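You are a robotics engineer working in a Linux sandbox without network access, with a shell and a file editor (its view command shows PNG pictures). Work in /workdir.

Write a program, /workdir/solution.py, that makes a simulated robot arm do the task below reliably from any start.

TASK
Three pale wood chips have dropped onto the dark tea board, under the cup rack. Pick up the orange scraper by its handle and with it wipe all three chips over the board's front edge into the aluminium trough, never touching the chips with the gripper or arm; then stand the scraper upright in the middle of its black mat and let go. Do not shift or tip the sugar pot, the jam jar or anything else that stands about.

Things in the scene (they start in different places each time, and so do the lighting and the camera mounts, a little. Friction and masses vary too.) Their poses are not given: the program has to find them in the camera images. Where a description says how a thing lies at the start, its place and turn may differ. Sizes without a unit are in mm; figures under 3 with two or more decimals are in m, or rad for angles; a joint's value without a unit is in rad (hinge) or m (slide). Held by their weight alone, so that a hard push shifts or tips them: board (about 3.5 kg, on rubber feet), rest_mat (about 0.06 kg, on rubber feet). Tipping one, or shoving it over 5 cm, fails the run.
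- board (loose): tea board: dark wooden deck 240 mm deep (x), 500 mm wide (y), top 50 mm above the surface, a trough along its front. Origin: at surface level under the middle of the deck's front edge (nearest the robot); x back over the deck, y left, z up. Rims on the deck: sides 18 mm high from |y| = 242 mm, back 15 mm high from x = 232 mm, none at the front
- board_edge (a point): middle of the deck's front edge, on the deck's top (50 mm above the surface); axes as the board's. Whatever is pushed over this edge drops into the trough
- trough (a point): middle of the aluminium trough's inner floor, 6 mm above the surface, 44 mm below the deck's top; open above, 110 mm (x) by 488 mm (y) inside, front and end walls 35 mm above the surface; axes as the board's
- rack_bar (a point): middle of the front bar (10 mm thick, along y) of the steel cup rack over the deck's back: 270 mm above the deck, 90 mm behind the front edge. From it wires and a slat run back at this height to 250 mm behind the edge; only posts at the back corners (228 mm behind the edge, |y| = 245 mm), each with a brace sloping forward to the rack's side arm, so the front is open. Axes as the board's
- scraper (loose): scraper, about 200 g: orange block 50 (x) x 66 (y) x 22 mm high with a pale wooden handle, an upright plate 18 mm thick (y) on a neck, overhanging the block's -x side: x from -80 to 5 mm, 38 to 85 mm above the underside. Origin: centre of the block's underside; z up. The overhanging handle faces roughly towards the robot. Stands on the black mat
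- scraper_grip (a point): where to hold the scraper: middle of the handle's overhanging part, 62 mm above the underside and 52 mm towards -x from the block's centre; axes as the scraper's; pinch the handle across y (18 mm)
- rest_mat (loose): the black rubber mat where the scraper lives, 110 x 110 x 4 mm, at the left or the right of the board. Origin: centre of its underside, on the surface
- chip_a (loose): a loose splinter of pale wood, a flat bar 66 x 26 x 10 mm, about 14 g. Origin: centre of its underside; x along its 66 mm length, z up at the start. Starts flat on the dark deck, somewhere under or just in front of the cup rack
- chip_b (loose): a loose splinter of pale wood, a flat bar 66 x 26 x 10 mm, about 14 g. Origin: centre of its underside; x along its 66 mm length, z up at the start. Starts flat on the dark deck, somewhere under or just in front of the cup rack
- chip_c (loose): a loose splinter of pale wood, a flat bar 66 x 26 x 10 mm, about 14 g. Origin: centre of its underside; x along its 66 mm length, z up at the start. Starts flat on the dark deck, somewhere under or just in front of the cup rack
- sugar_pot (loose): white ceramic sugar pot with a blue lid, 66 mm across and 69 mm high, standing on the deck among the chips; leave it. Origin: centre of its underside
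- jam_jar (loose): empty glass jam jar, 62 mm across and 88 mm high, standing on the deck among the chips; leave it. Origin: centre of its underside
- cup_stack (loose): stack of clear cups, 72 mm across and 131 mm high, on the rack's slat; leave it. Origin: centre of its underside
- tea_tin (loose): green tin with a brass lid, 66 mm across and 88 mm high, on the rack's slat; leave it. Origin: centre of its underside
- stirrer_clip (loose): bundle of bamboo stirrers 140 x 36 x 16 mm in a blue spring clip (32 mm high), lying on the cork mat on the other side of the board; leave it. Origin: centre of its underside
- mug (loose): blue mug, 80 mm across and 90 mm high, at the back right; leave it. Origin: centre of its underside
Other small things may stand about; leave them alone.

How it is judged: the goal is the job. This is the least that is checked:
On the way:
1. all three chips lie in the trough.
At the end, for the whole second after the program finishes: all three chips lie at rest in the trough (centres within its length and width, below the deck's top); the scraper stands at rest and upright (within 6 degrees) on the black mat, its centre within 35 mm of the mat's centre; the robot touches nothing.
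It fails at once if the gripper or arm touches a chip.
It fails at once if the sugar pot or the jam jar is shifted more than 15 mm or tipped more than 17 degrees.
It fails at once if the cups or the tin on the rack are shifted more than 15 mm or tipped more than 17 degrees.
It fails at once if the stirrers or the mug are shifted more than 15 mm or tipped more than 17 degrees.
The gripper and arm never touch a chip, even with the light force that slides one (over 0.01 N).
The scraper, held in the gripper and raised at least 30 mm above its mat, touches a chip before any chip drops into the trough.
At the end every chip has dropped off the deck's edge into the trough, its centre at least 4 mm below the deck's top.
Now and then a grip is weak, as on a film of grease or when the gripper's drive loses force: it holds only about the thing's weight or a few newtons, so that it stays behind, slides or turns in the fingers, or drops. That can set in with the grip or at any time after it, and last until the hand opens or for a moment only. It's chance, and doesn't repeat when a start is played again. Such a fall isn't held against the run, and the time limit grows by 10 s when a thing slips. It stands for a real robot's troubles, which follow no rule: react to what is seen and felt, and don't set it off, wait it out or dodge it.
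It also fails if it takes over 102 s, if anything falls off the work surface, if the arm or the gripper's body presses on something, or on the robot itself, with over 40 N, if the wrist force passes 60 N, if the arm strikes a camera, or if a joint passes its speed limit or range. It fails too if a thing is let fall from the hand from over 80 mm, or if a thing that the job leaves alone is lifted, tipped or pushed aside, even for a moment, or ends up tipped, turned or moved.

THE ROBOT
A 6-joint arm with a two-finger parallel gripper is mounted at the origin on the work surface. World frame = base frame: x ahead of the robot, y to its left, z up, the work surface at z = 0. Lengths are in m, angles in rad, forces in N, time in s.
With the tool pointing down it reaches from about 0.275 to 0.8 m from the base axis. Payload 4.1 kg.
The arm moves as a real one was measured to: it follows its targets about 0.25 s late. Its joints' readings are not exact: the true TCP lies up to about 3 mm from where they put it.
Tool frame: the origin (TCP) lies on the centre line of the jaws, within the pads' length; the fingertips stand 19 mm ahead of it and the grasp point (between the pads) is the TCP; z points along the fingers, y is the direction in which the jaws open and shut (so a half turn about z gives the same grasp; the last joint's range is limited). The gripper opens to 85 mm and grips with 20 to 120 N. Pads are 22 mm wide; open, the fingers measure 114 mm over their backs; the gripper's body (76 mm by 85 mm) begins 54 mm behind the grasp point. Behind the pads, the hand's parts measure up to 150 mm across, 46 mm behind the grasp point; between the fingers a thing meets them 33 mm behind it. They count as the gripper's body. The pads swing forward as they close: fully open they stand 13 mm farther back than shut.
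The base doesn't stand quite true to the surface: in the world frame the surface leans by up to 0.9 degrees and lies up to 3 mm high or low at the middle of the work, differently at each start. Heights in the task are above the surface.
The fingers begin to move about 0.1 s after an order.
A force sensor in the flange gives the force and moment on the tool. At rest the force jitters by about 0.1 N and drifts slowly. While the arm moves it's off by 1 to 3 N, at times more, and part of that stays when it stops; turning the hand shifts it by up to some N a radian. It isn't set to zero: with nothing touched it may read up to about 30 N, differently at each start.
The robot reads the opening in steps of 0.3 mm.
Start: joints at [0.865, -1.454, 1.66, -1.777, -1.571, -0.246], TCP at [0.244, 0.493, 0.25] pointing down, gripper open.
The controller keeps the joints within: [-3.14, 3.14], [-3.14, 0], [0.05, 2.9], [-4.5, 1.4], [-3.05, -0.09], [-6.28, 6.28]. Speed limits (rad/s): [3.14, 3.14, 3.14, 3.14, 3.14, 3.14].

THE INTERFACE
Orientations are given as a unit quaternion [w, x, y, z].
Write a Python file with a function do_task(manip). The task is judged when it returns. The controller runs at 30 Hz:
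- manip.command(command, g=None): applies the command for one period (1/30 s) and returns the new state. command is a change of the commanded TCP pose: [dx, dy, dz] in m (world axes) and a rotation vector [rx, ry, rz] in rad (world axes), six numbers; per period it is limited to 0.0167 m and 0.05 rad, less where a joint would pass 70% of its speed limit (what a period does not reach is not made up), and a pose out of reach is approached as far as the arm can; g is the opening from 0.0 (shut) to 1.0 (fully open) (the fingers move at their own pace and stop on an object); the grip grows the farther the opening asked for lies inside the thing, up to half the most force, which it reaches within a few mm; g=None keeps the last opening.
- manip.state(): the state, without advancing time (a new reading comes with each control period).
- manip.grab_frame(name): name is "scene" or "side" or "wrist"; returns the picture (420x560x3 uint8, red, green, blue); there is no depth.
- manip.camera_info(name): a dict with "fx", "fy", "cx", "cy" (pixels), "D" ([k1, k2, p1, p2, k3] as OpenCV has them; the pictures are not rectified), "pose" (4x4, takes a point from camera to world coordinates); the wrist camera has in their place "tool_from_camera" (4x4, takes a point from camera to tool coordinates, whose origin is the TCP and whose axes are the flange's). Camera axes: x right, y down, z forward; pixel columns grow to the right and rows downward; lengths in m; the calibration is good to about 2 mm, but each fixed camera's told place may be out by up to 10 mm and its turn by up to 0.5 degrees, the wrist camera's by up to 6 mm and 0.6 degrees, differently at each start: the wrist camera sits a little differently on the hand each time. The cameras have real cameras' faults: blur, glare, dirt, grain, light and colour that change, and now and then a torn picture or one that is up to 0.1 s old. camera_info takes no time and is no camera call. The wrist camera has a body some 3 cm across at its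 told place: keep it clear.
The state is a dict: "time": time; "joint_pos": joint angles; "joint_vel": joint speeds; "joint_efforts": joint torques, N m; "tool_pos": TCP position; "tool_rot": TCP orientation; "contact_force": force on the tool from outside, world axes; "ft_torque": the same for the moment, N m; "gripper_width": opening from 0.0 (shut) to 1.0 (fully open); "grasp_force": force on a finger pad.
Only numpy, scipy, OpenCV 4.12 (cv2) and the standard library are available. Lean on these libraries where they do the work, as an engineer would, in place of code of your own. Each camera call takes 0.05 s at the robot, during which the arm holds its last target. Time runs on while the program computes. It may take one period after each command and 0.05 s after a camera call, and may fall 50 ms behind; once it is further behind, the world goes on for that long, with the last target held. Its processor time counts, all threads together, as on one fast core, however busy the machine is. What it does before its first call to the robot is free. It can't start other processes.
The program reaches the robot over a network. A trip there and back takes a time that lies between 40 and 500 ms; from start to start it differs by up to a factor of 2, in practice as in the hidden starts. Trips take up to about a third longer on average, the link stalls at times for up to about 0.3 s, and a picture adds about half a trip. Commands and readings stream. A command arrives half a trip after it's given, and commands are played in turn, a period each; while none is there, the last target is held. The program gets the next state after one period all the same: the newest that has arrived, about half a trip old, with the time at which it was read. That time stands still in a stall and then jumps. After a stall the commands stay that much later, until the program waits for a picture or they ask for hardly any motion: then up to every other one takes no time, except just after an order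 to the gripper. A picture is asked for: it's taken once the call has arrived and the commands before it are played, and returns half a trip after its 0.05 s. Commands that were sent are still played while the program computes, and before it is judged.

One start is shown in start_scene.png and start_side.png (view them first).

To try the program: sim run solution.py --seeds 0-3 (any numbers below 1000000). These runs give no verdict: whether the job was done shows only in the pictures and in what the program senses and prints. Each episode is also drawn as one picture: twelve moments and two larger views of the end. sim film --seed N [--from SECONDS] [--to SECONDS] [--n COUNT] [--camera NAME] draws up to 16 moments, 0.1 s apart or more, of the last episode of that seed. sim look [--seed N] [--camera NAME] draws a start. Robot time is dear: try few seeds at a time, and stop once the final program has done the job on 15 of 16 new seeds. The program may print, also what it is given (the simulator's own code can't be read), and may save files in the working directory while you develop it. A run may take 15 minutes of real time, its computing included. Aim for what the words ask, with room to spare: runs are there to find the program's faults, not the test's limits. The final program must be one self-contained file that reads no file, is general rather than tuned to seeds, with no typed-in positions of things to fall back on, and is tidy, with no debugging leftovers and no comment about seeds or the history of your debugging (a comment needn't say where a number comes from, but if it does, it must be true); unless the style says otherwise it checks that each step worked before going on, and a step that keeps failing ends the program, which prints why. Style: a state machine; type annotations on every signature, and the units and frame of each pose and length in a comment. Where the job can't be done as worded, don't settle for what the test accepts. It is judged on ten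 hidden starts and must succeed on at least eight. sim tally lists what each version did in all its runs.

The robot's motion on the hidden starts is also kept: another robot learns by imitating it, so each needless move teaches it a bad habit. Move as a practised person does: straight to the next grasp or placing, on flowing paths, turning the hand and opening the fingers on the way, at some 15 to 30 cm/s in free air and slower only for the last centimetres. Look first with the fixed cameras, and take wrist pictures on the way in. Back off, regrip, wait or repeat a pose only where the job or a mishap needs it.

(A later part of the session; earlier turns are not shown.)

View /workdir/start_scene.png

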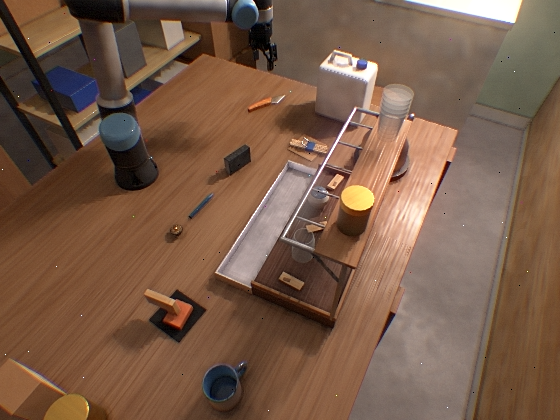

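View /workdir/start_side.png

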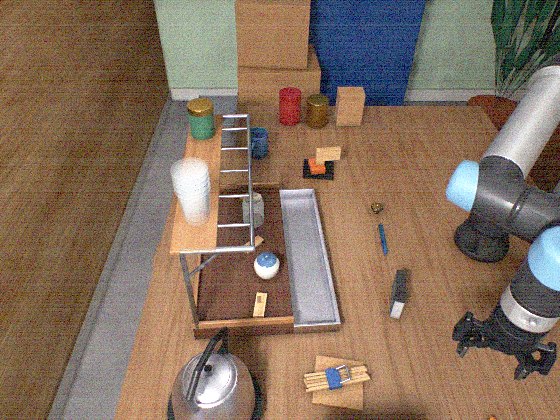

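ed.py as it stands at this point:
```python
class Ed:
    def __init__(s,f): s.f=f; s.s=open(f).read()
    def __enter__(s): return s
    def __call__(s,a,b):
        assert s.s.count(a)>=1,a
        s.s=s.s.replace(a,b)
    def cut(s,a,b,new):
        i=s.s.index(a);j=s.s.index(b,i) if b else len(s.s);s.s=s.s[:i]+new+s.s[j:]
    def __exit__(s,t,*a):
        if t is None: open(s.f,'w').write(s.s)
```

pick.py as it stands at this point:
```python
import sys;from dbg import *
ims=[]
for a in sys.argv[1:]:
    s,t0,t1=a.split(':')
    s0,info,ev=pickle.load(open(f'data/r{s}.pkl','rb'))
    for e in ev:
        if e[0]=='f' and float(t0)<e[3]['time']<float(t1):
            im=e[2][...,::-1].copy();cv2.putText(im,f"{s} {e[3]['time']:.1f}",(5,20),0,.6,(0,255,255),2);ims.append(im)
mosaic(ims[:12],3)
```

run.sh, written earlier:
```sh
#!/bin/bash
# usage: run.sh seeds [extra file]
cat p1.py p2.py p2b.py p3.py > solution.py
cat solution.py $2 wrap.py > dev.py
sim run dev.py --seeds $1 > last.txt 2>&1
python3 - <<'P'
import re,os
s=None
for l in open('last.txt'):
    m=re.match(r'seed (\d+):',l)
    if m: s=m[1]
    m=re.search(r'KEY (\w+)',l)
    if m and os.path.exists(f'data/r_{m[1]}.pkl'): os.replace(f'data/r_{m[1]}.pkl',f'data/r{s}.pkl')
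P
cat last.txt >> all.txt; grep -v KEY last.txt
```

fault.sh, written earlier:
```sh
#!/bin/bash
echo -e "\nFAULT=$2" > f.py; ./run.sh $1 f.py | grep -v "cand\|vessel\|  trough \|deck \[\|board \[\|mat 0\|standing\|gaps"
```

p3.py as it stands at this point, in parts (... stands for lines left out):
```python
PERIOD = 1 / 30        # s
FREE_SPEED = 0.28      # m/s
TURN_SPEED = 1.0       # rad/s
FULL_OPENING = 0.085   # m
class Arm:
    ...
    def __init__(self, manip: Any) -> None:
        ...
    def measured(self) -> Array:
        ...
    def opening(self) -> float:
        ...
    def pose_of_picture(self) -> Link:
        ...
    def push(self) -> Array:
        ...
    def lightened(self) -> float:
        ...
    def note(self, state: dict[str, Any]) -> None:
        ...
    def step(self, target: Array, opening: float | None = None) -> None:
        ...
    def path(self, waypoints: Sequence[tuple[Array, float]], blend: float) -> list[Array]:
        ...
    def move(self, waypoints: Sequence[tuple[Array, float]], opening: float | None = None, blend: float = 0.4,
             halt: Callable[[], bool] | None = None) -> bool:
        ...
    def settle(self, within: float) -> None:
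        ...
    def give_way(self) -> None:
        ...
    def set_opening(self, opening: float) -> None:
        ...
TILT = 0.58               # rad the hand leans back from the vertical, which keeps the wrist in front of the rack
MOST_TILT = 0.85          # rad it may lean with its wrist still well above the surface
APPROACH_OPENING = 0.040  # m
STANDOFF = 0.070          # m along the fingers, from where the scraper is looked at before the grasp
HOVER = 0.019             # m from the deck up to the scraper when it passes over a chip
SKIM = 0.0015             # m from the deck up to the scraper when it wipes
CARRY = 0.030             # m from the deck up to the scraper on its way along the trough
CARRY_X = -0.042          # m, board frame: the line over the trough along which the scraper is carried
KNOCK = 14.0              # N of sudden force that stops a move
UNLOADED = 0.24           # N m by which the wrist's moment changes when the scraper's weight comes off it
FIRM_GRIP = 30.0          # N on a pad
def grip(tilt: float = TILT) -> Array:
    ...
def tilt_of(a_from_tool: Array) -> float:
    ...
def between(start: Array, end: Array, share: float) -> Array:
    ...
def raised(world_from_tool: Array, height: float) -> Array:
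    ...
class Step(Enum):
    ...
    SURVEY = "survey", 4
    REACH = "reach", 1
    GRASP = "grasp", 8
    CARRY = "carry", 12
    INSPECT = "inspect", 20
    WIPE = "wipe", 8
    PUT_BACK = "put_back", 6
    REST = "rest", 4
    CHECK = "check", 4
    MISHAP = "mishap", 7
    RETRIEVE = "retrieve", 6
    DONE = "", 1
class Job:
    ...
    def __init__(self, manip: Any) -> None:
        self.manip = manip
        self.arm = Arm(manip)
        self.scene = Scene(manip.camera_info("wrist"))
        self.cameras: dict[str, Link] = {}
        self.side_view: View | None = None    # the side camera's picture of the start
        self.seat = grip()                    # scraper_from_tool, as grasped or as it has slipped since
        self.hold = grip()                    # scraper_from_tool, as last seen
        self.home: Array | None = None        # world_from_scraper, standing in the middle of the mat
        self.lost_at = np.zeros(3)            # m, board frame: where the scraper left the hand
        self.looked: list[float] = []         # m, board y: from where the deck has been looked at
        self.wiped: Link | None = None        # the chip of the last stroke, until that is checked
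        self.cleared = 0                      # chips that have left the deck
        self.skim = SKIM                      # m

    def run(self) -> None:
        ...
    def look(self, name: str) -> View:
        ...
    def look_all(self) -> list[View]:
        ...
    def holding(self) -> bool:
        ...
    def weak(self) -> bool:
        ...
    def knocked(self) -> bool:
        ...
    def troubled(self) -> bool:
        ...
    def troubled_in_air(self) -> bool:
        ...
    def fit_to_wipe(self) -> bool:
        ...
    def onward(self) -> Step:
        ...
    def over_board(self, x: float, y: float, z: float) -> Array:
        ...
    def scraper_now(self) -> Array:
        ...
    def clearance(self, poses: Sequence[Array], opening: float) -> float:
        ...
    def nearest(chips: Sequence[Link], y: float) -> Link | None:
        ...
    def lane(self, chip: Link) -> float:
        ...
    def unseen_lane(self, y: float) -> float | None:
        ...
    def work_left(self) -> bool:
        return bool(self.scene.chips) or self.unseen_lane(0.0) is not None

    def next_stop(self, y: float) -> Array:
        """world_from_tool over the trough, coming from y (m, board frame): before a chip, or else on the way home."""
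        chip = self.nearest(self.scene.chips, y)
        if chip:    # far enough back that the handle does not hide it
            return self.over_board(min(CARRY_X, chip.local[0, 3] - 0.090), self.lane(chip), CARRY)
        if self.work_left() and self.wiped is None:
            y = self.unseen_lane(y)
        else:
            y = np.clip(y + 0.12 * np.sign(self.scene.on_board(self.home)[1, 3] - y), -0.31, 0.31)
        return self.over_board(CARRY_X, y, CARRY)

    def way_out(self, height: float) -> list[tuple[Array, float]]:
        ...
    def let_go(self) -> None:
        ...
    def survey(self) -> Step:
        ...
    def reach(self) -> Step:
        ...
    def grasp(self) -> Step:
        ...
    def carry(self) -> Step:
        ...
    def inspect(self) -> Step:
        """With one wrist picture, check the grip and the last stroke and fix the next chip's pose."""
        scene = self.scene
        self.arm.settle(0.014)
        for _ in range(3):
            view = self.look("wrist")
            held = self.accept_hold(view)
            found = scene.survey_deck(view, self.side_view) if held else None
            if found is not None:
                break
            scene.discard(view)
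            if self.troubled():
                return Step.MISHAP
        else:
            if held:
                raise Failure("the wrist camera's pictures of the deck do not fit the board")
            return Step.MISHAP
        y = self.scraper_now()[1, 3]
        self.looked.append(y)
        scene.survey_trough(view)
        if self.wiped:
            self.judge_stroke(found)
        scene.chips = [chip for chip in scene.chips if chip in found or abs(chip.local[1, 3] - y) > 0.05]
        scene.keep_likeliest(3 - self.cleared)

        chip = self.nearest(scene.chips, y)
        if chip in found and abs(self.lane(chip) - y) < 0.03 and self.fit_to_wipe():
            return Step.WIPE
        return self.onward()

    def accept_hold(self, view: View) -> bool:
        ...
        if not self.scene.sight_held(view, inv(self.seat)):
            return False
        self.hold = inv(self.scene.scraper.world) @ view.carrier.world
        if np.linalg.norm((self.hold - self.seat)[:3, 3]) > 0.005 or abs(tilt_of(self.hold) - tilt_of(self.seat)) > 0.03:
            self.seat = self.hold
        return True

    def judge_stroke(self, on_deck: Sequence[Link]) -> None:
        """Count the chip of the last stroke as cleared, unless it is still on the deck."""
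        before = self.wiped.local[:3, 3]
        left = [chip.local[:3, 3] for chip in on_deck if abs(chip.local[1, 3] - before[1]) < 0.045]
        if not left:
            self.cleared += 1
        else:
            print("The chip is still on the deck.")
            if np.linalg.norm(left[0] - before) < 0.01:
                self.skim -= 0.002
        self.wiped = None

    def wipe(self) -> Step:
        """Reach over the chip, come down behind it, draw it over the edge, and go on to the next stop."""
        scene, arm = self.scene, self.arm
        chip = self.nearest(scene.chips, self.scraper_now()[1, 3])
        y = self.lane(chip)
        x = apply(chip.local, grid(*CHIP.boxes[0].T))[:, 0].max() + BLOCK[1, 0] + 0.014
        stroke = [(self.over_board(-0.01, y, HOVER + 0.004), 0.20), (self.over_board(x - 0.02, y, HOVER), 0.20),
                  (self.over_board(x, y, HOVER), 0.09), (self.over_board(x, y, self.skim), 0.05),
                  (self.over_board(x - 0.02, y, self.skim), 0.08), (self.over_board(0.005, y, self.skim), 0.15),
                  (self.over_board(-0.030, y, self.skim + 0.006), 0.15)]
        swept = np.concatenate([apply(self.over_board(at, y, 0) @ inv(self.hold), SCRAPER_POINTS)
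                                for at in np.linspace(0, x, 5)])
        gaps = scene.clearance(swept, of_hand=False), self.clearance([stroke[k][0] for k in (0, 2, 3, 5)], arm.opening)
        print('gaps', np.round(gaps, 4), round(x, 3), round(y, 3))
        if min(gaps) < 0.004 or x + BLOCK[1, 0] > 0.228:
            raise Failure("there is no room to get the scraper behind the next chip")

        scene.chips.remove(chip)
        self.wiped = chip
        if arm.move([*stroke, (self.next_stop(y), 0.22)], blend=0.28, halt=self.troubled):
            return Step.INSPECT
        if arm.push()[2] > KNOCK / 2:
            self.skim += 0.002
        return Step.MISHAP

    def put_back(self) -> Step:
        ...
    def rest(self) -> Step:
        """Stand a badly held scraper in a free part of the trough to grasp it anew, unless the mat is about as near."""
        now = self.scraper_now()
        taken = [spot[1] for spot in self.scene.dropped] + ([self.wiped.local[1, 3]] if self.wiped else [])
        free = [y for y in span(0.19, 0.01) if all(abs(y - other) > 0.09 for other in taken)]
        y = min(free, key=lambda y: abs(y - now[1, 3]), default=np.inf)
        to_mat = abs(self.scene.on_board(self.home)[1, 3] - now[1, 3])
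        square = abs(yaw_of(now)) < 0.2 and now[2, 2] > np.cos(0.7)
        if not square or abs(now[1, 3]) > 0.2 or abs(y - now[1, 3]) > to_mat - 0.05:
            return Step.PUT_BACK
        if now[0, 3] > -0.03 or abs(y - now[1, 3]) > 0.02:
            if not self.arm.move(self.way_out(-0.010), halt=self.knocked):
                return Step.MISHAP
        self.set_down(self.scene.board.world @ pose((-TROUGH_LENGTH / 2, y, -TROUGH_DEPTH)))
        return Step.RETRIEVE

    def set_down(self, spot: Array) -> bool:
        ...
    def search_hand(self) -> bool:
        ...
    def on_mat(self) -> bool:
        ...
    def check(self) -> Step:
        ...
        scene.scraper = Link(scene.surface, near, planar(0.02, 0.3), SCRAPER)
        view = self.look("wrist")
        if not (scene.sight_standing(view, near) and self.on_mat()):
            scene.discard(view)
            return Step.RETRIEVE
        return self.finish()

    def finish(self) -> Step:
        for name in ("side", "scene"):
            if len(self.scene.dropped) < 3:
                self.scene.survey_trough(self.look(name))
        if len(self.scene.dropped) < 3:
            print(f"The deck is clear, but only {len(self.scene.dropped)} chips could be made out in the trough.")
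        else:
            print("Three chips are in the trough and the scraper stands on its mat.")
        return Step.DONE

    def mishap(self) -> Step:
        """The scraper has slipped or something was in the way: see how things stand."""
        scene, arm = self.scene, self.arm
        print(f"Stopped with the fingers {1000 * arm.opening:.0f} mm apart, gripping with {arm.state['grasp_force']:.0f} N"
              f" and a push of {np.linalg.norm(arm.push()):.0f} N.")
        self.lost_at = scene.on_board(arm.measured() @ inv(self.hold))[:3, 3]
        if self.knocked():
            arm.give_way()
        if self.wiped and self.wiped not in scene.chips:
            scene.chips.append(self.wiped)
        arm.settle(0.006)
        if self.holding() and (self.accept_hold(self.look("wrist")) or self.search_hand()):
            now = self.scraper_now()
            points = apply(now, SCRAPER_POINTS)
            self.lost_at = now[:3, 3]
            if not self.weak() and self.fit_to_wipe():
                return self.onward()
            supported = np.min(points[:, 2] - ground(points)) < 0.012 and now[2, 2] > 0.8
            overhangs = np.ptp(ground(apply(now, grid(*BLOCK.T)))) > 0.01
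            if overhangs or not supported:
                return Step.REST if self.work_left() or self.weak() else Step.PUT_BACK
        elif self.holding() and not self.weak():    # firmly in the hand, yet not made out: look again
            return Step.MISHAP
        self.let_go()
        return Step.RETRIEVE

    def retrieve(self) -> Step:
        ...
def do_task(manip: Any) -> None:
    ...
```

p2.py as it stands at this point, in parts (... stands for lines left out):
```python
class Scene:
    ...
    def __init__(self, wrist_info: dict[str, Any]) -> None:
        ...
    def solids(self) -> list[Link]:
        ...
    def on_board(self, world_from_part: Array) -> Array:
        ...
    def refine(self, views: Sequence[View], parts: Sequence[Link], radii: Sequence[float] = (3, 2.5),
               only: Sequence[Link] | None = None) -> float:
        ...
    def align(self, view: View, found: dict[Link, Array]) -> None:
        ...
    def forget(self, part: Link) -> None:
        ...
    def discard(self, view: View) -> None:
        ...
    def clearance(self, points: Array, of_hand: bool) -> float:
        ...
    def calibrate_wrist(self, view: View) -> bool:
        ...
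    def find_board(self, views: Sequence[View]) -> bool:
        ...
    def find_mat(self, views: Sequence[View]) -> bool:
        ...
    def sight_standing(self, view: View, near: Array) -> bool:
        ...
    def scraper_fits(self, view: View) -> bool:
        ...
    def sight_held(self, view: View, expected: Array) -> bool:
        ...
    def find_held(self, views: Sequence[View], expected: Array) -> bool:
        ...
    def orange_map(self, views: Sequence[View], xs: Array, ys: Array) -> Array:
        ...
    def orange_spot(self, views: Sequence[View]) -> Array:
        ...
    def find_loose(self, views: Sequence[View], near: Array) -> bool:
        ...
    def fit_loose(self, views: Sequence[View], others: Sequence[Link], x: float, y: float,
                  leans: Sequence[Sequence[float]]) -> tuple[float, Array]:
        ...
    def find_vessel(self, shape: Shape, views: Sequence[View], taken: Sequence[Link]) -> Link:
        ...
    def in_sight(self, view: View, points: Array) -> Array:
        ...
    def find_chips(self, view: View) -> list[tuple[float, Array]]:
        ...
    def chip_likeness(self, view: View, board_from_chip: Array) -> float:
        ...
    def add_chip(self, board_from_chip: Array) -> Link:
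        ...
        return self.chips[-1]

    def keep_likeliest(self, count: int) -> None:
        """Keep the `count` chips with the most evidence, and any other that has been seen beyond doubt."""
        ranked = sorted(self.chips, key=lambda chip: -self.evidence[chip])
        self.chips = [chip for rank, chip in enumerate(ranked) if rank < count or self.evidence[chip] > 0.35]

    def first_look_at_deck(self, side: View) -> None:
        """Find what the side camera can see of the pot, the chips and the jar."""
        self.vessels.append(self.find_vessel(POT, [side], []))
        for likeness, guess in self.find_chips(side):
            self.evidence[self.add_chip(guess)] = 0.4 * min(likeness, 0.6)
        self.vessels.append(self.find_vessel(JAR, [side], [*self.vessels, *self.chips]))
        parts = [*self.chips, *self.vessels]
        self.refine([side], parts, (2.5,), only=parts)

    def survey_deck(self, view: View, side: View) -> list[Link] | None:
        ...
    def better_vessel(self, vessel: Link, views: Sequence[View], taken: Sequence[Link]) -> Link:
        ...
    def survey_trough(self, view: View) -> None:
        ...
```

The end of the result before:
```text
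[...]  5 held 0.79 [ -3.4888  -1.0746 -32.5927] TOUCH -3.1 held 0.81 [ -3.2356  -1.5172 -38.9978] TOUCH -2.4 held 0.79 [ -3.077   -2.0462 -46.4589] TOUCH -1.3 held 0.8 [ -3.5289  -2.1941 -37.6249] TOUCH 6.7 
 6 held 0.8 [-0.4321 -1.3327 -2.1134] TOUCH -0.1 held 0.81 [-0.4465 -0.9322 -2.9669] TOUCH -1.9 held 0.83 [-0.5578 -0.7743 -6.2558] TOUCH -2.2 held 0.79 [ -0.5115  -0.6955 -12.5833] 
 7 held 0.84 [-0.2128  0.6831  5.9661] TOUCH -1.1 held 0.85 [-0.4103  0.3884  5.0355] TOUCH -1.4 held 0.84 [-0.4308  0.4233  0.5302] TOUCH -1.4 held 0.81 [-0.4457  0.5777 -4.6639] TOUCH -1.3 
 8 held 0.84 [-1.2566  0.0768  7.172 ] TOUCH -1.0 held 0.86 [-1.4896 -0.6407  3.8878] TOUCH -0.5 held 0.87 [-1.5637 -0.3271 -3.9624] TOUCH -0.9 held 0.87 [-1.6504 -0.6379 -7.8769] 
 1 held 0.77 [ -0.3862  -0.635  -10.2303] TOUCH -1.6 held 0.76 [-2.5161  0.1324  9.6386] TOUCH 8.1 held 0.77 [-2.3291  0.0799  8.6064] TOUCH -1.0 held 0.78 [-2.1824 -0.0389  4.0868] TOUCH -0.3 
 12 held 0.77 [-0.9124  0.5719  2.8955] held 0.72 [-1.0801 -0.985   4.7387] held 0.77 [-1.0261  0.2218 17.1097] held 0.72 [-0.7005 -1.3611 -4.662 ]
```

```bash
cd /workdir; python3 - <<'E'
from ed import Ed
with Ed('p3.py') as r:
    r("            scene.chips.append(self.wiped)\n","            scene.forget(self.wiped)\n            scene.chips.append(self.wiped)\n")
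E
./fault.sh 19 "('carry',1,0.9,17.9,99,False)"; ./fault.sh 20 "('wipe',1,3.0,17.8,99,False)"; ./fault.sh 21 "('put_back',1,0.5,17.8,99,True)";  ./fault.sh 22 "('wipe',2,0.6,17.85,0.4,True)"; ./fault.sh 23 "('put_back',1,1.3,24,0.5,True)"
```

```text
seed 19: ran (38.34 s, 4.03 s of it while the program computed)
  peaks (forces smoothed over 0.04 s; joint_speed as a share of its limit): {'wrist_N': 3.34, 'joint_speed': 0.26}
      4.3 s  GRASP
      6.0 s  CARRY
    FAULT on 6.9333
      7.3 s  MISHAP
    Stopped with the fingers 18 mm apart, gripping with 2 N and a push of 1 N.
    held 0.17 [ -1.81    -0.1356 -29.5215]
    find_held 0.7637997353296625 0.9383684396743774 [ 0.      0.5808 -0.    ] [-0.0691  0.      0.084 ]
     10.8 s  RETRIEVE
    find_loose 0.7875024428157174 [-0.0441  0.1699 -0.0444] [ 0.0007 -0.0012 -0.0388]
    options (np.float64(0.0078000000000000005), 0.01711329060651212, np.float64(0.5799999999999997))
     14.1 s  GRASP
     16.0 s  CARRY
     17.0 s  INSPECT
    held 0.81 [-2.4637  0.4496 15.3993]
     17.8 s  WIPE
     21.9 s  INSPECT
    held 0.85 [-2.5436  0.5751  6.8307]
     22.5 s  WIPE
     26.2 s  INSPECT
    held 0.85 [-2.4301 -0.0202  1.6715]
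     26.9 s  WIPE
     30.5 s  INSPECT
    held 0.82 [-2.4507  0.3278 -2.2351]
     31.0 s  PUT_BACK
    held 0.7 [-2.8672  0.6157 -1.3985]
     36.0 s  CHECK
    Three chips are in the trough and the scraper stands on its mat.
seed 20: ran (21.57 s, 1.99 s of it while the program computed)
  peaks (forces smoothed over 0.04 s; joint_speed as a share of its limit): {'wrist_N': 5.23, 'joint_speed': 0.41}
      4.1 s  GRASP
      5.8 s  CARRY
      7.5 s  INSPECT
    held 0.83 [-1.8252  1.509   3.6865]
      8.1 s  WIPE
    FAULT on 11.2417
     11.6 s  MISHAP
    Stopped with the fingers 18 mm apart, gripping with 7 N and a push of 1 N.
    held 0.84 [-1.966   0.6933  6.0842]
     12.3 s  REST
     14.7 s  RETRIEVE
    find_loose 0.8436531468415162 [-0.0567 -0.0005 -0.0441] [-0.0126 -0.0016 -0.0013]
    options (np.float64(0.0078000000000000005), 0.0158862541170365, np.float64(0.5799999999999997))
     16.1 s  GRASP
     18.2 s  CARRY
     18.2 s  MISHAP
    Stopped with the fingers 17 mm apart, gripping with 60 N and a push of 4 N.
    held 0.8 [-0.702   1.6447  6.8373]
     18.5 s  CARRY
     18.6 s  MISHAP
    Stopped with the fingers 17 mm apart, gripping with 60 N and a push of 5 N.
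    held 0.79 [-0.7049  1.663   6.8173]
     18.9 s  CARRY
     18.9 s  MISHAP
    Stopped with the fingers 17 mm apart, gripping with 60 N and a push of 4 N.
    held 0.8 [-0.6926  1.5935  6.7292]
     19.2 s  CARRY
     19.2 s  MISHAP
    Stopped with the fingers 17 mm apart, gripping with 60 N and a push of 3 N.
    held 0.79 [-0.6911  1.5846  6.9038]
     19.5 s  CARRY
     19.5 s  MISHAP
    Stopped with the fingers 17 mm apart, gripping with 60 N and a push of 3 N.
    held 0.8 [-0.7093  1.6448  7.1842]
     19.8 s  CARRY
     19.8 s  MISHAP
    Stopped with the fingers 17 mm apart, gripping with 60 N and a push of 2 N.
    held 0.8 [-0.6915  1.5814  7.0493]
     20.1 s  CARRY
    Stopped: step MISHAP was tried 7 times and the job is still not done.
seed 21: ran (28.57 s, 1.93 s of it while the program computed)
  peaks (forces smoothed over 0.04 s; joint_speed as a share of its limit): {'wrist_N': 3.5, 'joint_speed': 0.27}
      4.2 s  GRASP
      5.9 s  CARRY
      7.8 s  INSPECT
    held 0.8 [-1.9796 -0.0413 -0.2376]
      8.4 s  WIPE
     12.3 s  INSPECT
    held 0.78 [-1.9015 -0.7237 -2.9251]
     12.9 s  WIPE
     16.4 s  INSPECT
    held 0.79 [-1.8756 -0.2773 -7.6718]
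     17.0 s  WIPE
     20.8 s  INSPECT
    held 0.78 [ -1.7592  -0.6016 -12.6884]
     21.4 s  PUT_BACK
    FAULT on 22.1583
    held 0.74 [ -2.0517  -0.2392 -12.5976]
     26.4 s  CHECK
    Three chips are in the trough and the scraper stands on its mat.
seed 22: ran (24.11 s, 1.65 s of it while the program computed)
  peaks (forces smoothed over 0.04 s; joint_speed as a share of its limit): {'wrist_N': 7.05, 'joint_speed': 0.36}
      3.1 s  GRASP
      5.0 s  CARRY
      6.5 s  INSPECT
    held 0.83 [-1.7087  1.0652  2.7416]
      7.1 s  WIPE
     11.0 s  INSPECT
    held 0.84 [-1.7245  0.3255  4.5255]
     11.5 s  WIPE
    FAULT on 12.2417
     12.7 s  MISHAP
    Stopped with the fingers 18 mm apart, gripping with 4 N and a push of 3 N.
    held 0.67 [ -4.6683   1.188  -62.8352]
     13.3 s  CARRY
     15.2 s  INSPECT
    held 0.78 [  0.2571  -1.0577 -70.0991]
     15.5 s  REST
     17.9 s  RETRIEVE
    find_loose 0.7516914014416006 [-0.0536 -0.0009 -0.043 ] [-0.0093  0.0041 -0.0069]
    options (np.float64(0.0078000000000000005), 0.01743869699752129, np.float64(0.5799999999999997))
     19.1 s  GRASP
     21.1 s  CARRY
     21.1 s  MISHAP
    Stopped with the fingers 17 mm apart, gripping with 59 N and a push of 6 N.
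    held 0.81 [  0.8947   1.6572 -20.3931]
     21.4 s  CARRY
     21.4 s  MISHAP
    Stopped with the fingers 17 mm apart, gripping with 60 N and a push of 7 N.
    held 0.81 [  0.9057   1.6386 -20.6778]
     21.6 s  CARRY
     21.7 s  MISHAP
    Stopped with the fingers 17 mm apart, gripping with 60 N and a push of 6 N.
    held 0.81 [  0.8481   1.6531 -20.2074]
     21.9 s  CARRY
     21.9 s  MISHAP
    Stopped with the fingers 17 mm apart, gripping with 60 N and a push of 5 N.
    held 0.81 [  0.9076   1.6301 -20.6053]
     22.1 s  CARRY
     22.2 s  MISHAP
    Stopped with the fingers 17 mm apart, gripping with 59 N and a push of 4 N.
    held 0.81 [  0.8512   1.6116 -19.6643]
     22.4 s  CARRY
     22.5 s  MISHAP
    Stopped with the fingers 17 mm apart, gripping with 59 N and a push of 3 N.
    held 0.81 [  0.8391   1.591  -19.5515]
     22.7 s  CARRY
    Stopped: step MISHAP was tried 7 times and the job is still not done.
seed 23: ran (32.57 s, 3.57 s of it while the program computed)
  peaks (forces smoothed over 0.04 s; joint_speed as a share of its limit): {'wrist_N': 4.82, 'joint_speed': 0.29}
      5.7 s  GRASP
      7.4 s  CARRY
      7.4 s  MISHAP
    Stopped with the fingers 17 mm apart, gripping with 59 N and a push of 3 N.
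    held 0.83 [-0.2017  0.4857  7.8505]
      7.9 s  CARRY
     10.1 s  INSPECT
    held 0.83 [-0.468   2.1026  3.9701]
     10.6 s  WIPE
     14.4 s  INSPECT
    held 0.79 [-0.6552 -0.2532 10.0593]
     15.2 s  WIPE
     19.0 s  INSPECT
    held 0.71 [-0.3545 -1.286   7.7905]
     19.5 s  WIPE
     23.1 s  INSPECT
    held 0.78 [-0.2963 -0.6595  1.5561]
     23.7 s  PUT_BACK
    FAULT on 25.2917
     25.7 s  MISHAP
    Stopped with the fingers 24 mm apart, gripping with 59 N and a push of 1 N.
     27.0 s  RETRIEVE
    find_loose 0.7159979837401198 [-0.0574 -0.2217 -0.0095] [-1.5647  0.0772  0.0108]
    options []
    Stopped: the scraper has fallen so that the hand cannot safely get at its handle.
```

```bash
cd /workdir; cp data/r23.pkl data/r1023.pkl; python3 - <<'E'
from ed import Ed
with Ed('p3.py') as r:
    r('''        """How much of a load's pitching moment (N m, about the tool's y) has gone in the last half second."""
''','''        """How much of a load's pitching moment (N m, about the tool's y) has gone during level travel."""
        way = self.state["tool_pos"] - self.recent[0]["tool_pos"]
        if np.hypot(*way[:2]) < 0.05 or abs(way[2]) > 0.015:
            return 0.0
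''')
E
./fault.sh 20 "('wipe',1,3.0,17.8,99,False)" | grep -v held; ./fault.sh 22 "('wipe',2,0.7,17.9,99,True)"| grep -v "^ *held"; ./fault.sh 24 "('put_back',1,0.7,17.87,0.3,True)"| grep -v "^ *held"; ./fault.sh 25 "('carry',1,0.5,24,0.5,True)"| grep -v "^ *held"; ls -t pics | head -4
```

```text
seed 20: ran (37.32 s, 2.35 s of it while the program computed)
  peaks (forces smoothed over 0.04 s; joint_speed as a share of its limit): {'wrist_N': 5.26, 'joint_speed': 0.37}
      3.3 s  GRASP
      5.0 s  CARRY
      6.8 s  INSPECT
      7.3 s  WIPE
    FAULT on 10.475
     10.8 s  MISHAP
    Stopped with the fingers 18 mm apart, gripping with 8 N and a push of 2 N.
     11.6 s  REST
     14.0 s  RETRIEVE
    find_loose 0.8474940698367618 [-0.0567 -0.0004 -0.044 ] [-0.0125 -0.0015 -0.0003]
    options (np.float64(0.0078000000000000005), 0.01593477775501064, np.float64(0.5799999999999997))
     15.4 s  GRASP
     17.8 s  CARRY
     18.6 s  INSPECT
     19.1 s  WIPE
     22.3 s  INSPECT
     22.9 s  CARRY
     24.6 s  INSPECT
     25.2 s  WIPE
     29.1 s  INSPECT
     29.9 s  PUT_BACK
     35.0 s  CHECK
    Three chips are in the trough and the scraper stands on its mat.
seed 22: ran (54.55 s, 6.22 s of it while the program computed)
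  peaks (forces smoothed over 0.04 s; joint_speed as a share of its limit): {'wrist_N': 7.95, 'joint_speed': 0.33}
      3.1 s  GRASP
      4.7 s  CARRY
      6.3 s  INSPECT
      6.9 s  WIPE
     10.7 s  INSPECT
     11.3 s  WIPE
    FAULT on 12.1833
     14.9 s  INSPECT
     15.8 s  MISHAP
    Stopped with the fingers 18 mm apart, gripping with 59 N and a push of 1 N.
    find_held 0.6385111961100197 0.9162379503250122 [0.     0.6782 0.    ] [-0.0816  0.      0.0964]
     16.6 s  REST
     18.8 s  RETRIEVE
    find_loose 0.6720260467741647 [-0.0805 -0.0905 -0.0175] [-0.0073  1.3468  0.0149]
    options (np.float64(0.00668), 0.009396424412938573, np.float64(1.1799999999999997))
     24.4 s  GRASP
     25.8 s  PUT_BACK
     31.1 s  RETRIEVE
    find_loose 0.8037022617696379 [-0.0782  0.4209 -0.0462] [-0.0053 -0.0097  0.0064]
    options (np.float64(0.0078000000000000005), 0.04854751147383729, np.float64(0.5799999999999997))
     33.4 s  GRASP
     34.8 s  CARRY
     35.0 s  MISHAP
    Stopped with the fingers 18 mm apart, gripping with 16 N and a push of 2 N.
     36.3 s  RETRIEVE
    find_loose 0.8158572432854369 [-0.0786  0.42   -0.0463] [-0.0056 -0.0028  0.0035]
    options (np.float64(0.0078000000000000005), 0.048842525858660356, np.float64(0.5799999999999997))
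     37.3 s  GRASP
     39.5 s  CARRY
     41.7 s  INSPECT
     42.3 s  CARRY
     43.1 s  INSPECT
     43.5 s  WIPE
     47.1 s  INSPECT
     47.8 s  PUT_BACK
     52.1 s  CHECK
    Three chips are in the trough and the scraper stands on its mat.
seed 24: ran (34.07 s, 5.47 s of it while the program computed)
  peaks (forces smoothed over 0.04 s; joint_speed as a share of its limit): {'wrist_N': 7.02, 'joint_speed': 0.27}
      5.8 s  GRASP
      7.4 s  CARRY
      8.7 s  INSPECT
      9.1 s  WIPE
     13.0 s  INSPECT
     13.5 s  WIPE
     17.2 s  INSPECT
     17.7 s  WIPE
     21.4 s  INSPECT
     22.0 s  PUT_BACK
    FAULT on 22.925
     23.3 s  MISHAP
    Stopped with the fingers 18 mm apart, gripping with 3 N and a push of 2 N.
    find_held 0.724740133767701 0.9230769276618958 [-0.      0.7528  0.    ] [-0.0561  0.      0.076 ]
     24.6 s  PUT_BACK
     28.5 s  RETRIEVE
    find_loose 0.77013872384315 [-0.0644 -0.3783 -0.0446] [-0.0177 -0.0089  0.0046]
    Three chips are in the trough and the scraper stands on its mat.
seed 25: ran (38.48 s, 3.66 s of it while the program computed)
  peaks (forces smoothed over 0.04 s; joint_speed as a share of its limit): {'wrist_N': 7.99, 'joint_speed': 0.31}
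      6.4 s  GRASP
      8.1 s  CARRY
    FAULT on 8.6167
      9.2 s  MISHAP
    Stopped with the fingers 24 mm apart, gripping with 0 N and a push of 3 N.
     11.2 s  RETRIEVE
    find_loose 0.9316145290027964 [-0.1019 -0.3727 -0.0451] [0.0024 0.0075 0.1368]
    options (np.float64(0.0078000000000000005), 0.050808573509866686, np.float64(0.5799999999999997))
     15.2 s  GRASP
     16.7 s  CARRY
     18.9 s  INSPECT
     19.3 s  WIPE
     22.9 s  INSPECT
     23.4 s  WIPE
     28.1 s  INSPECT
     28.7 s  WIPE
     32.2 s  INSPECT
     32.8 s  PUT_BACK
     36.3 s  CHECK
    Three chips are in the trough and the scraper stands on its mat.
film_43_25.png
film_42_24.png
film_41_22.png
film_40_20.png
```

```bash
cd /workdir; sim film --seed 22 --from 12 --to 33 --n 16 --camera side; python3 pick.py 20:18:30 22:41:48; sed -n '/^seed 20: ran (37/,/^seed 22:/p' all.txt | awk '!/cand/ || $3>0.15' | tail -45
```

View /workdir/m.png

```text
picture: /workdir/pics/part_0_22.png
       trough 1872 [-0.051   0.0961 -0.044 ]
    options (np.float64(0.0078000000000000005), 0.01593477775501064, np.float64(0.5799999999999997))
     15.4 s  GRASP
     17.8 s  CARRY
     18.6 s  INSPECT
    held 0.84 [-0.4656  1.2876  5.5119]
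    fits (0.93, 0.86)
       cand 0.46 0.57 [  86. -195.]
       cand 0.46 0.62 [62. -4.]
    deck [1.   0.79 0.9  0.88 0.68]
       trough 1632 [-0.0515  0.0935 -0.044 ]
     19.1 s  WIPE
    gaps [0.0283 0.0309] 0.112 -0.004
     22.3 s  INSPECT
    held 0.82 [-0.4625  0.562   2.3692]
    fits (0.93, 0.89)
    deck [0.97 0.83 0.9 ]
       trough 1408 [-0.0571  0.0007 -0.044 ]
     22.9 s  CARRY
     24.6 s  INSPECT
    held 0.85 [-0.5317  1.16    5.0748]
    fits (0.93, 0.91)
       cand 0.41 0.55 [  86. -196.]
    deck [1.   0.86 0.83]
       trough 1632 [-0.058  0.008 -0.044]
       trough 1760 [-0.0516  0.0939 -0.044 ]
     25.2 s  WIPE
    gaps [0.036  0.0116] 0.156 -0.199
     29.1 s  INSPECT
    held 0.85 [-0.5378  0.8134 -0.2752]
    fits (0.94, 0.92)
    deck [0.94 0.83 0.75]
       trough 1680 [-0.036 -0.184 -0.044]
       trough 1632 [-0.058  0.008 -0.044]
       trough 1664 [-0.0516  0.095  -0.044 ]
     29.9 s  PUT_BACK
    held 0.82 [-0.5438  0.8219 -2.9497]
    fits (0.92, 0.9)
     35.0 s  CHECK
    standing 0.9074603262401763
    fits (0.95, 0.87)
    Three chips are in the trough and the scraper stands on its mat.
seed 20 drawn, picture: /workdir/pics/film_40_20.png
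1 run
seed 22: ran (54.55 s, 6.22 s of it while the program computed)
```

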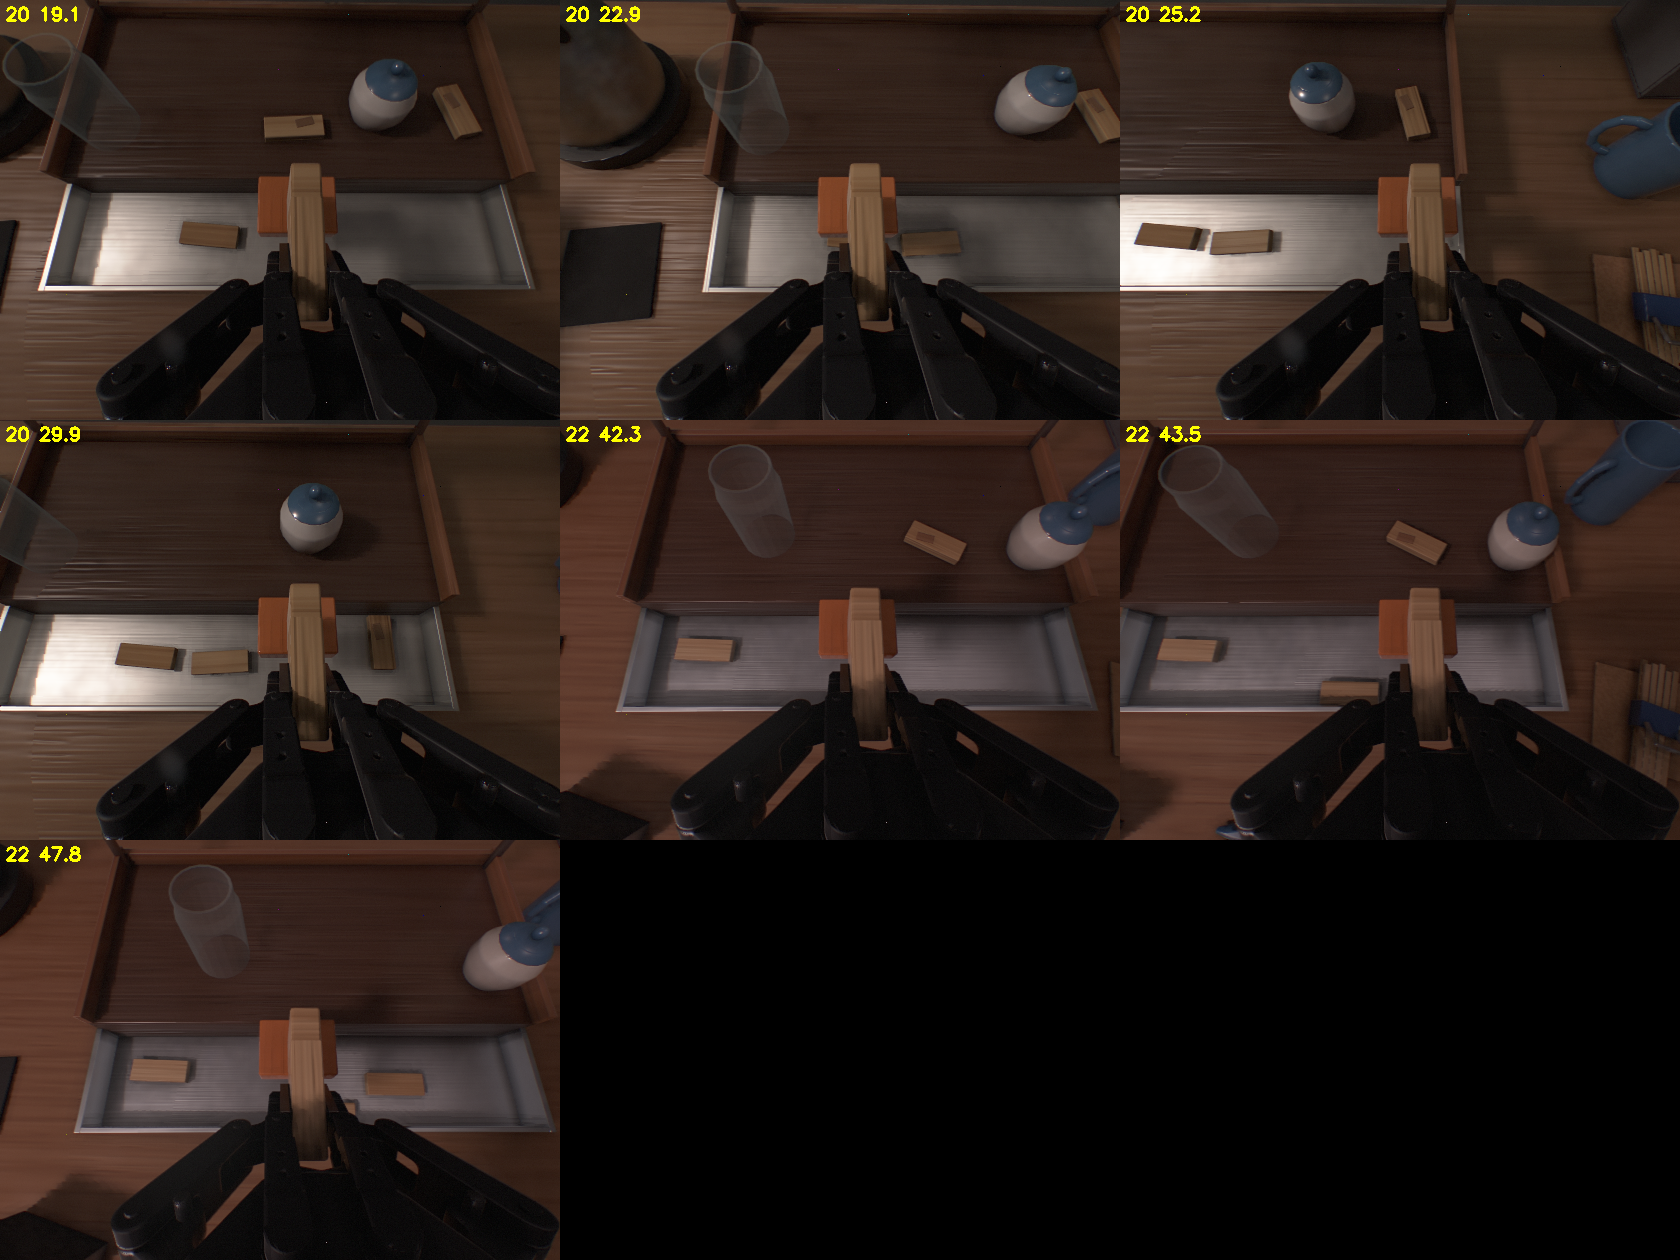

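View /workdir/pics/part_0_22.png

```bash
cd /workdir; python3 - <<'E'
from ed import Ed
with Ed('p3.py') as r:
    r("        self.wiped: Link | None = None        # the chip of the last stroke, until that is checked\n","        self.wiped: list[Array] = []          # m, board frame: where chips lay whose strokes are yet to be checked\n")
    r("        return bool(self.scene.chips) or self.unseen_lane(0.0) is not None","        return bool(self.scene.chips or self.wiped) or self.unseen_lane(0.0) is not None")
    r.cut("        if self.work_left() and self.wiped is None:","        return self.over_board(CARRY_X, y, CARRY)",'''        if self.wiped:    # beside the lane, so that the hand does not hide it
            lane = min((spot[1] for spot in self.wiped), key=lambda lane: abs(lane - y))
            side = self.scene.on_board(self.home)[1, 3] - y if abs(lane - y) < 0.12 else y - lane
            y = np.clip(lane + 0.12 * np.sign(side), -0.31, 0.31)
        else:
            y = self.unseen_lane(y)
''')
    r("before a chip, or else on the way home.","before a chip, or else where there is more to see.")
    r("        if self.wiped:\n            self.judge_stroke(found)\n","        self.judge_strokes(found, y)\n")
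    r("scene.keep_likeliest(3 - self.cleared)","scene.keep_likeliest(3 - self.cleared - len(self.wiped))")
    r.cut("    def judge_stroke(","    def wipe(",'''    def judge_strokes(self, on_deck: Sequence[Link], y: float) -> None:
        """Settle the strokes whose outcome shows from y (m, board frame)."""
        unsettled = []
        for spot in self.wiped:
            left = self.nearest(on_deck, spot[1])
            in_trough = (len(self.scene.dropped) > self.cleared
                         and any(abs(other[1] - spot[1]) < 0.06 for other in self.scene.dropped))
            if left and abs(left.local[1, 3] - spot[1]) < 0.045:
                print("A chip is still on the deck after its stroke.")
            elif in_trough or abs(spot[1] - y) < 0.15:
                self.cleared += 1
            else:
                unsettled.append(spot)
        self.wiped = unsettled

''')
    r("        self.wiped = chip\n","        self.wiped.append(chip.local[:3, 3])\n")
    r("""[spot[1] for spot in self.scene.dropped] + ([self.wiped.local[1, 3]] if self.wiped else [])""","[spot[1] for spot in (*self.scene.dropped, *self.wiped)]")
    r("""        if self.wiped and self.wiped not in scene.chips:
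            scene.forget(self.wiped)
            scene.chips.append(self.wiped)
""","")
    r.cut("    def finish(","    def mishap(",'''    def finish(self) -> Step:
        """Count the chips in the trough, with the fixed cameras if the wrist camera has not seen all three."""
        scene = self.scene
        for name in ("side", "scene"):
            if len(scene.dropped) < 3:
                view = self.look(name)
                scene.survey_trough(view)
                if name == "side" and len(scene.dropped) < 3:
                    scene.note_chips(view, least=0.4)
        if len(scene.dropped) >= 3:
            print("Three chips are in the trough and the scraper stands on its mat.")
            return Step.DONE
        if scene.chips and self.cleared >= 3:
            print("A chip seems to be left on the deck.")
            self.cleared -= 1
            return Step.RETRIEVE
        raise Failure(f"no chip shows on the deck, but only {len(scene.dropped)} can be made out in the trough")

''')
    r("        if arm.push()[2] > KNOCK / 2:\n            self.skim += 0.002\n","        if arm.push()[2] > KNOCK / 2:    # the deck is higher than it looked\n            self.skim = min(self.skim + 0.0015, 0.0045)\n")
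with Ed('p2.py') as r:
    r('''        for likeness, guess in self.find_chips(side):
            self.evidence[self.add_chip(guess)] = 0.4 * min(likeness, 0.6)
''','''        self.note_chips(side, least=0.0)
''')
    r("    def first_look_at_deck",'''    def note_chips(self, side: View, least: float) -> None:
        """Add the chips in a picture of the side camera whose likeness is above `least`, as weak evidence."""
        for likeness, guess in self.find_chips(side):
            if likeness > least:
                self.evidence[self.add_chip(guess)] = 0.4 * min(likeness, 0.6)

    def first_look_at_deck''')
E
./run.sh 100-107 > /dev/null; cat > summ.py <<'E'
import re,sys
for blk in re.split(r'\n(?=seed \d+: )',open('last.txt').read()):
    L=blk.split('\n');steps=''.join(m[1][0] if m[1] not in('REST','RETRIEVE','CHECK','MISHAP') else '['+m[1]+']' for l in L if (m:=re.match(r'\s+[\d.]+ s  (\w+)',l)))
    print(L[0][:60],re.search(r"'wrist_N': [\d.]+",blk)[0],steps,[l.strip()[:90] for l in L if re.search('Three|Stopped|Could not|A chip|Error',l)])
    g=[list(map(float,m.split())) for m in re.findall(r'gaps \[([^\]]*)\]',blk)];f=re.findall(r'fits \(([\d.]+), ([\d.]+)',blk)
    if g: print('     gaps',min(a for a,b in g),min(b for a,b in g),'fits',min(float(a) for a,b in f),min(float(b) for a,b in f),'cand',sorted(float(x) for x in re.findall(r'cand \S+ (\S+)',blk) if .08<float(x)<.35))
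E
python3 summ.py
```

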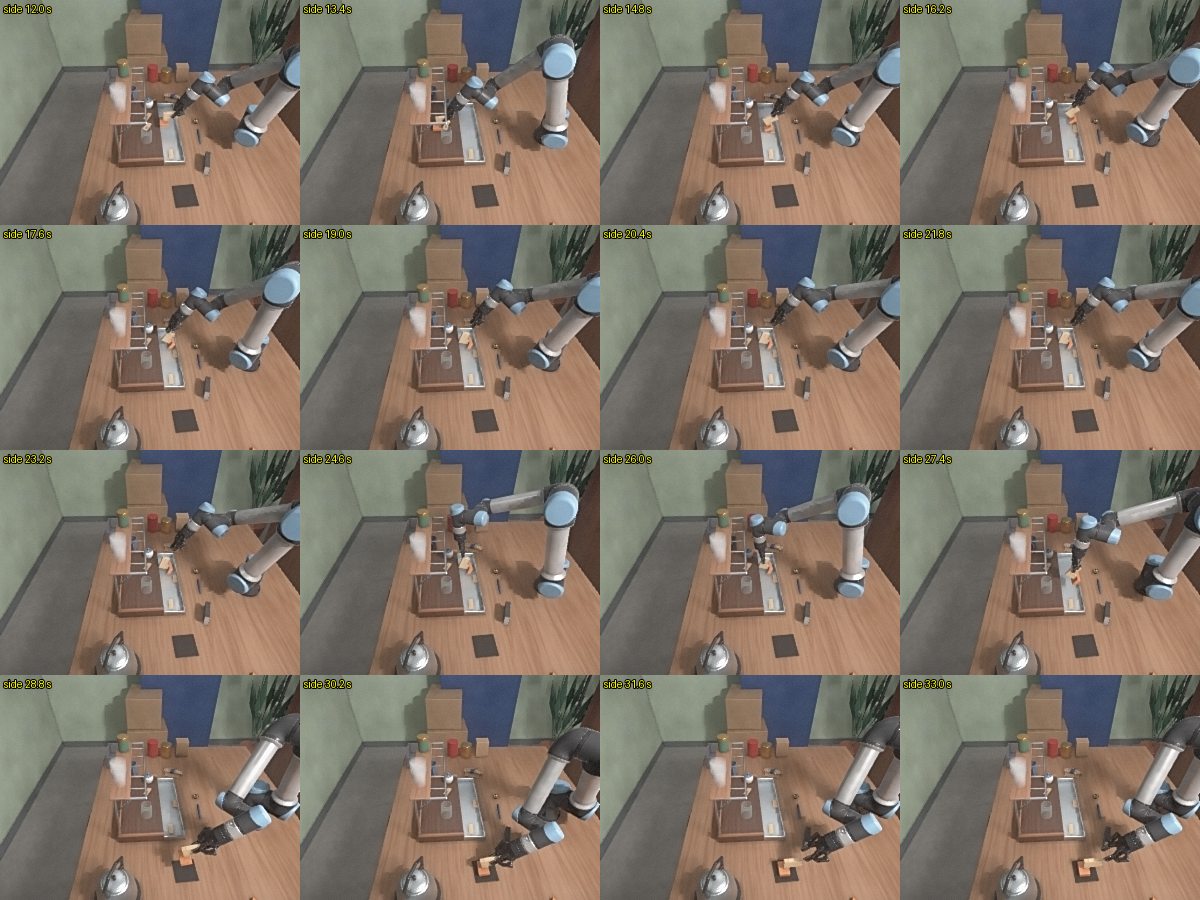

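```text
seed 100: ran (28.32 s, 2.75 s of it while the program compu 'wrist_N': 4.98 SRGCIWIWIWIP[CHECK] ['Three chips are in the trough and the scraper stands on its mat.']
     gaps 0.0281 0.0109 fits 0.86 0.77 cand [0.25]
seed 101: ran (30.48 s, 2.41 s of it while the program compu 'wrist_N': 7.22 SRGCIWIWIWIP[CHECK] ['Three chips are in the trough and the scraper stands on its mat.']
     gaps 0.0336 0.0099 fits 0.78 0.63 cand [0.11]
seed 102: ran (30.91 s, 2.5 s of it while the program comput 'wrist_N': 3.85 SRGCIWIWIWIP[CHECK] ['Three chips are in the trough and the scraper stands on its mat.']
     gaps 0.028 0.0106 fits 0.89 0.86 cand [0.32, 0.32]
seed 103: ran (27.14 s, 2.73 s of it while the program compu 'wrist_N': 3.44 SRGCIWIWIWIP[CHECK] ['Three chips are in the trough and the scraper stands on its mat.']
     gaps 0.0389 0.0095 fits 0.83 0.59 cand []
seed 104: ran (29.47 s, 3.37 s of it while the program compu 'wrist_N': 5.01 SRGCICIWIWIWIP[CHECK] ['Three chips are in the trough and the scraper stands on its mat.']
     gaps 0.0285 0.0118 fits 0.83 0.79 cand [0.16]
seed 105: ran (31.03 s, 2.5 s of it while the program comput 'wrist_N': 4.87 SRGCIWIWIWIP[CHECK] ['Three chips are in the trough and the scraper stands on its mat.']
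     gaps 0.0266 0.0123 fits 0.76 0.51 cand [0.2, 0.23]
seed 106: ran (29.21 s, 2.69 s of it while the program compu 'wrist_N': 3.98 SRGCIWIWIWIP[CHECK] ['Three chips are in the trough and the scraper stands on its mat.']
     gaps 0.0277 0.0112 fits 0.85 0.79 cand []
seed 107: ran (39.58 s, 3.92 s of it while the program compu 'wrist_N': 5.03 SRGCIWI[REST][RETRIEVE]GCIWIWIP[CHECK] ['Three chips are in the trough and the scraper stands on its mat.']
     gaps 0.0268 0.0153 fits 0.86 0.5 cand []
```

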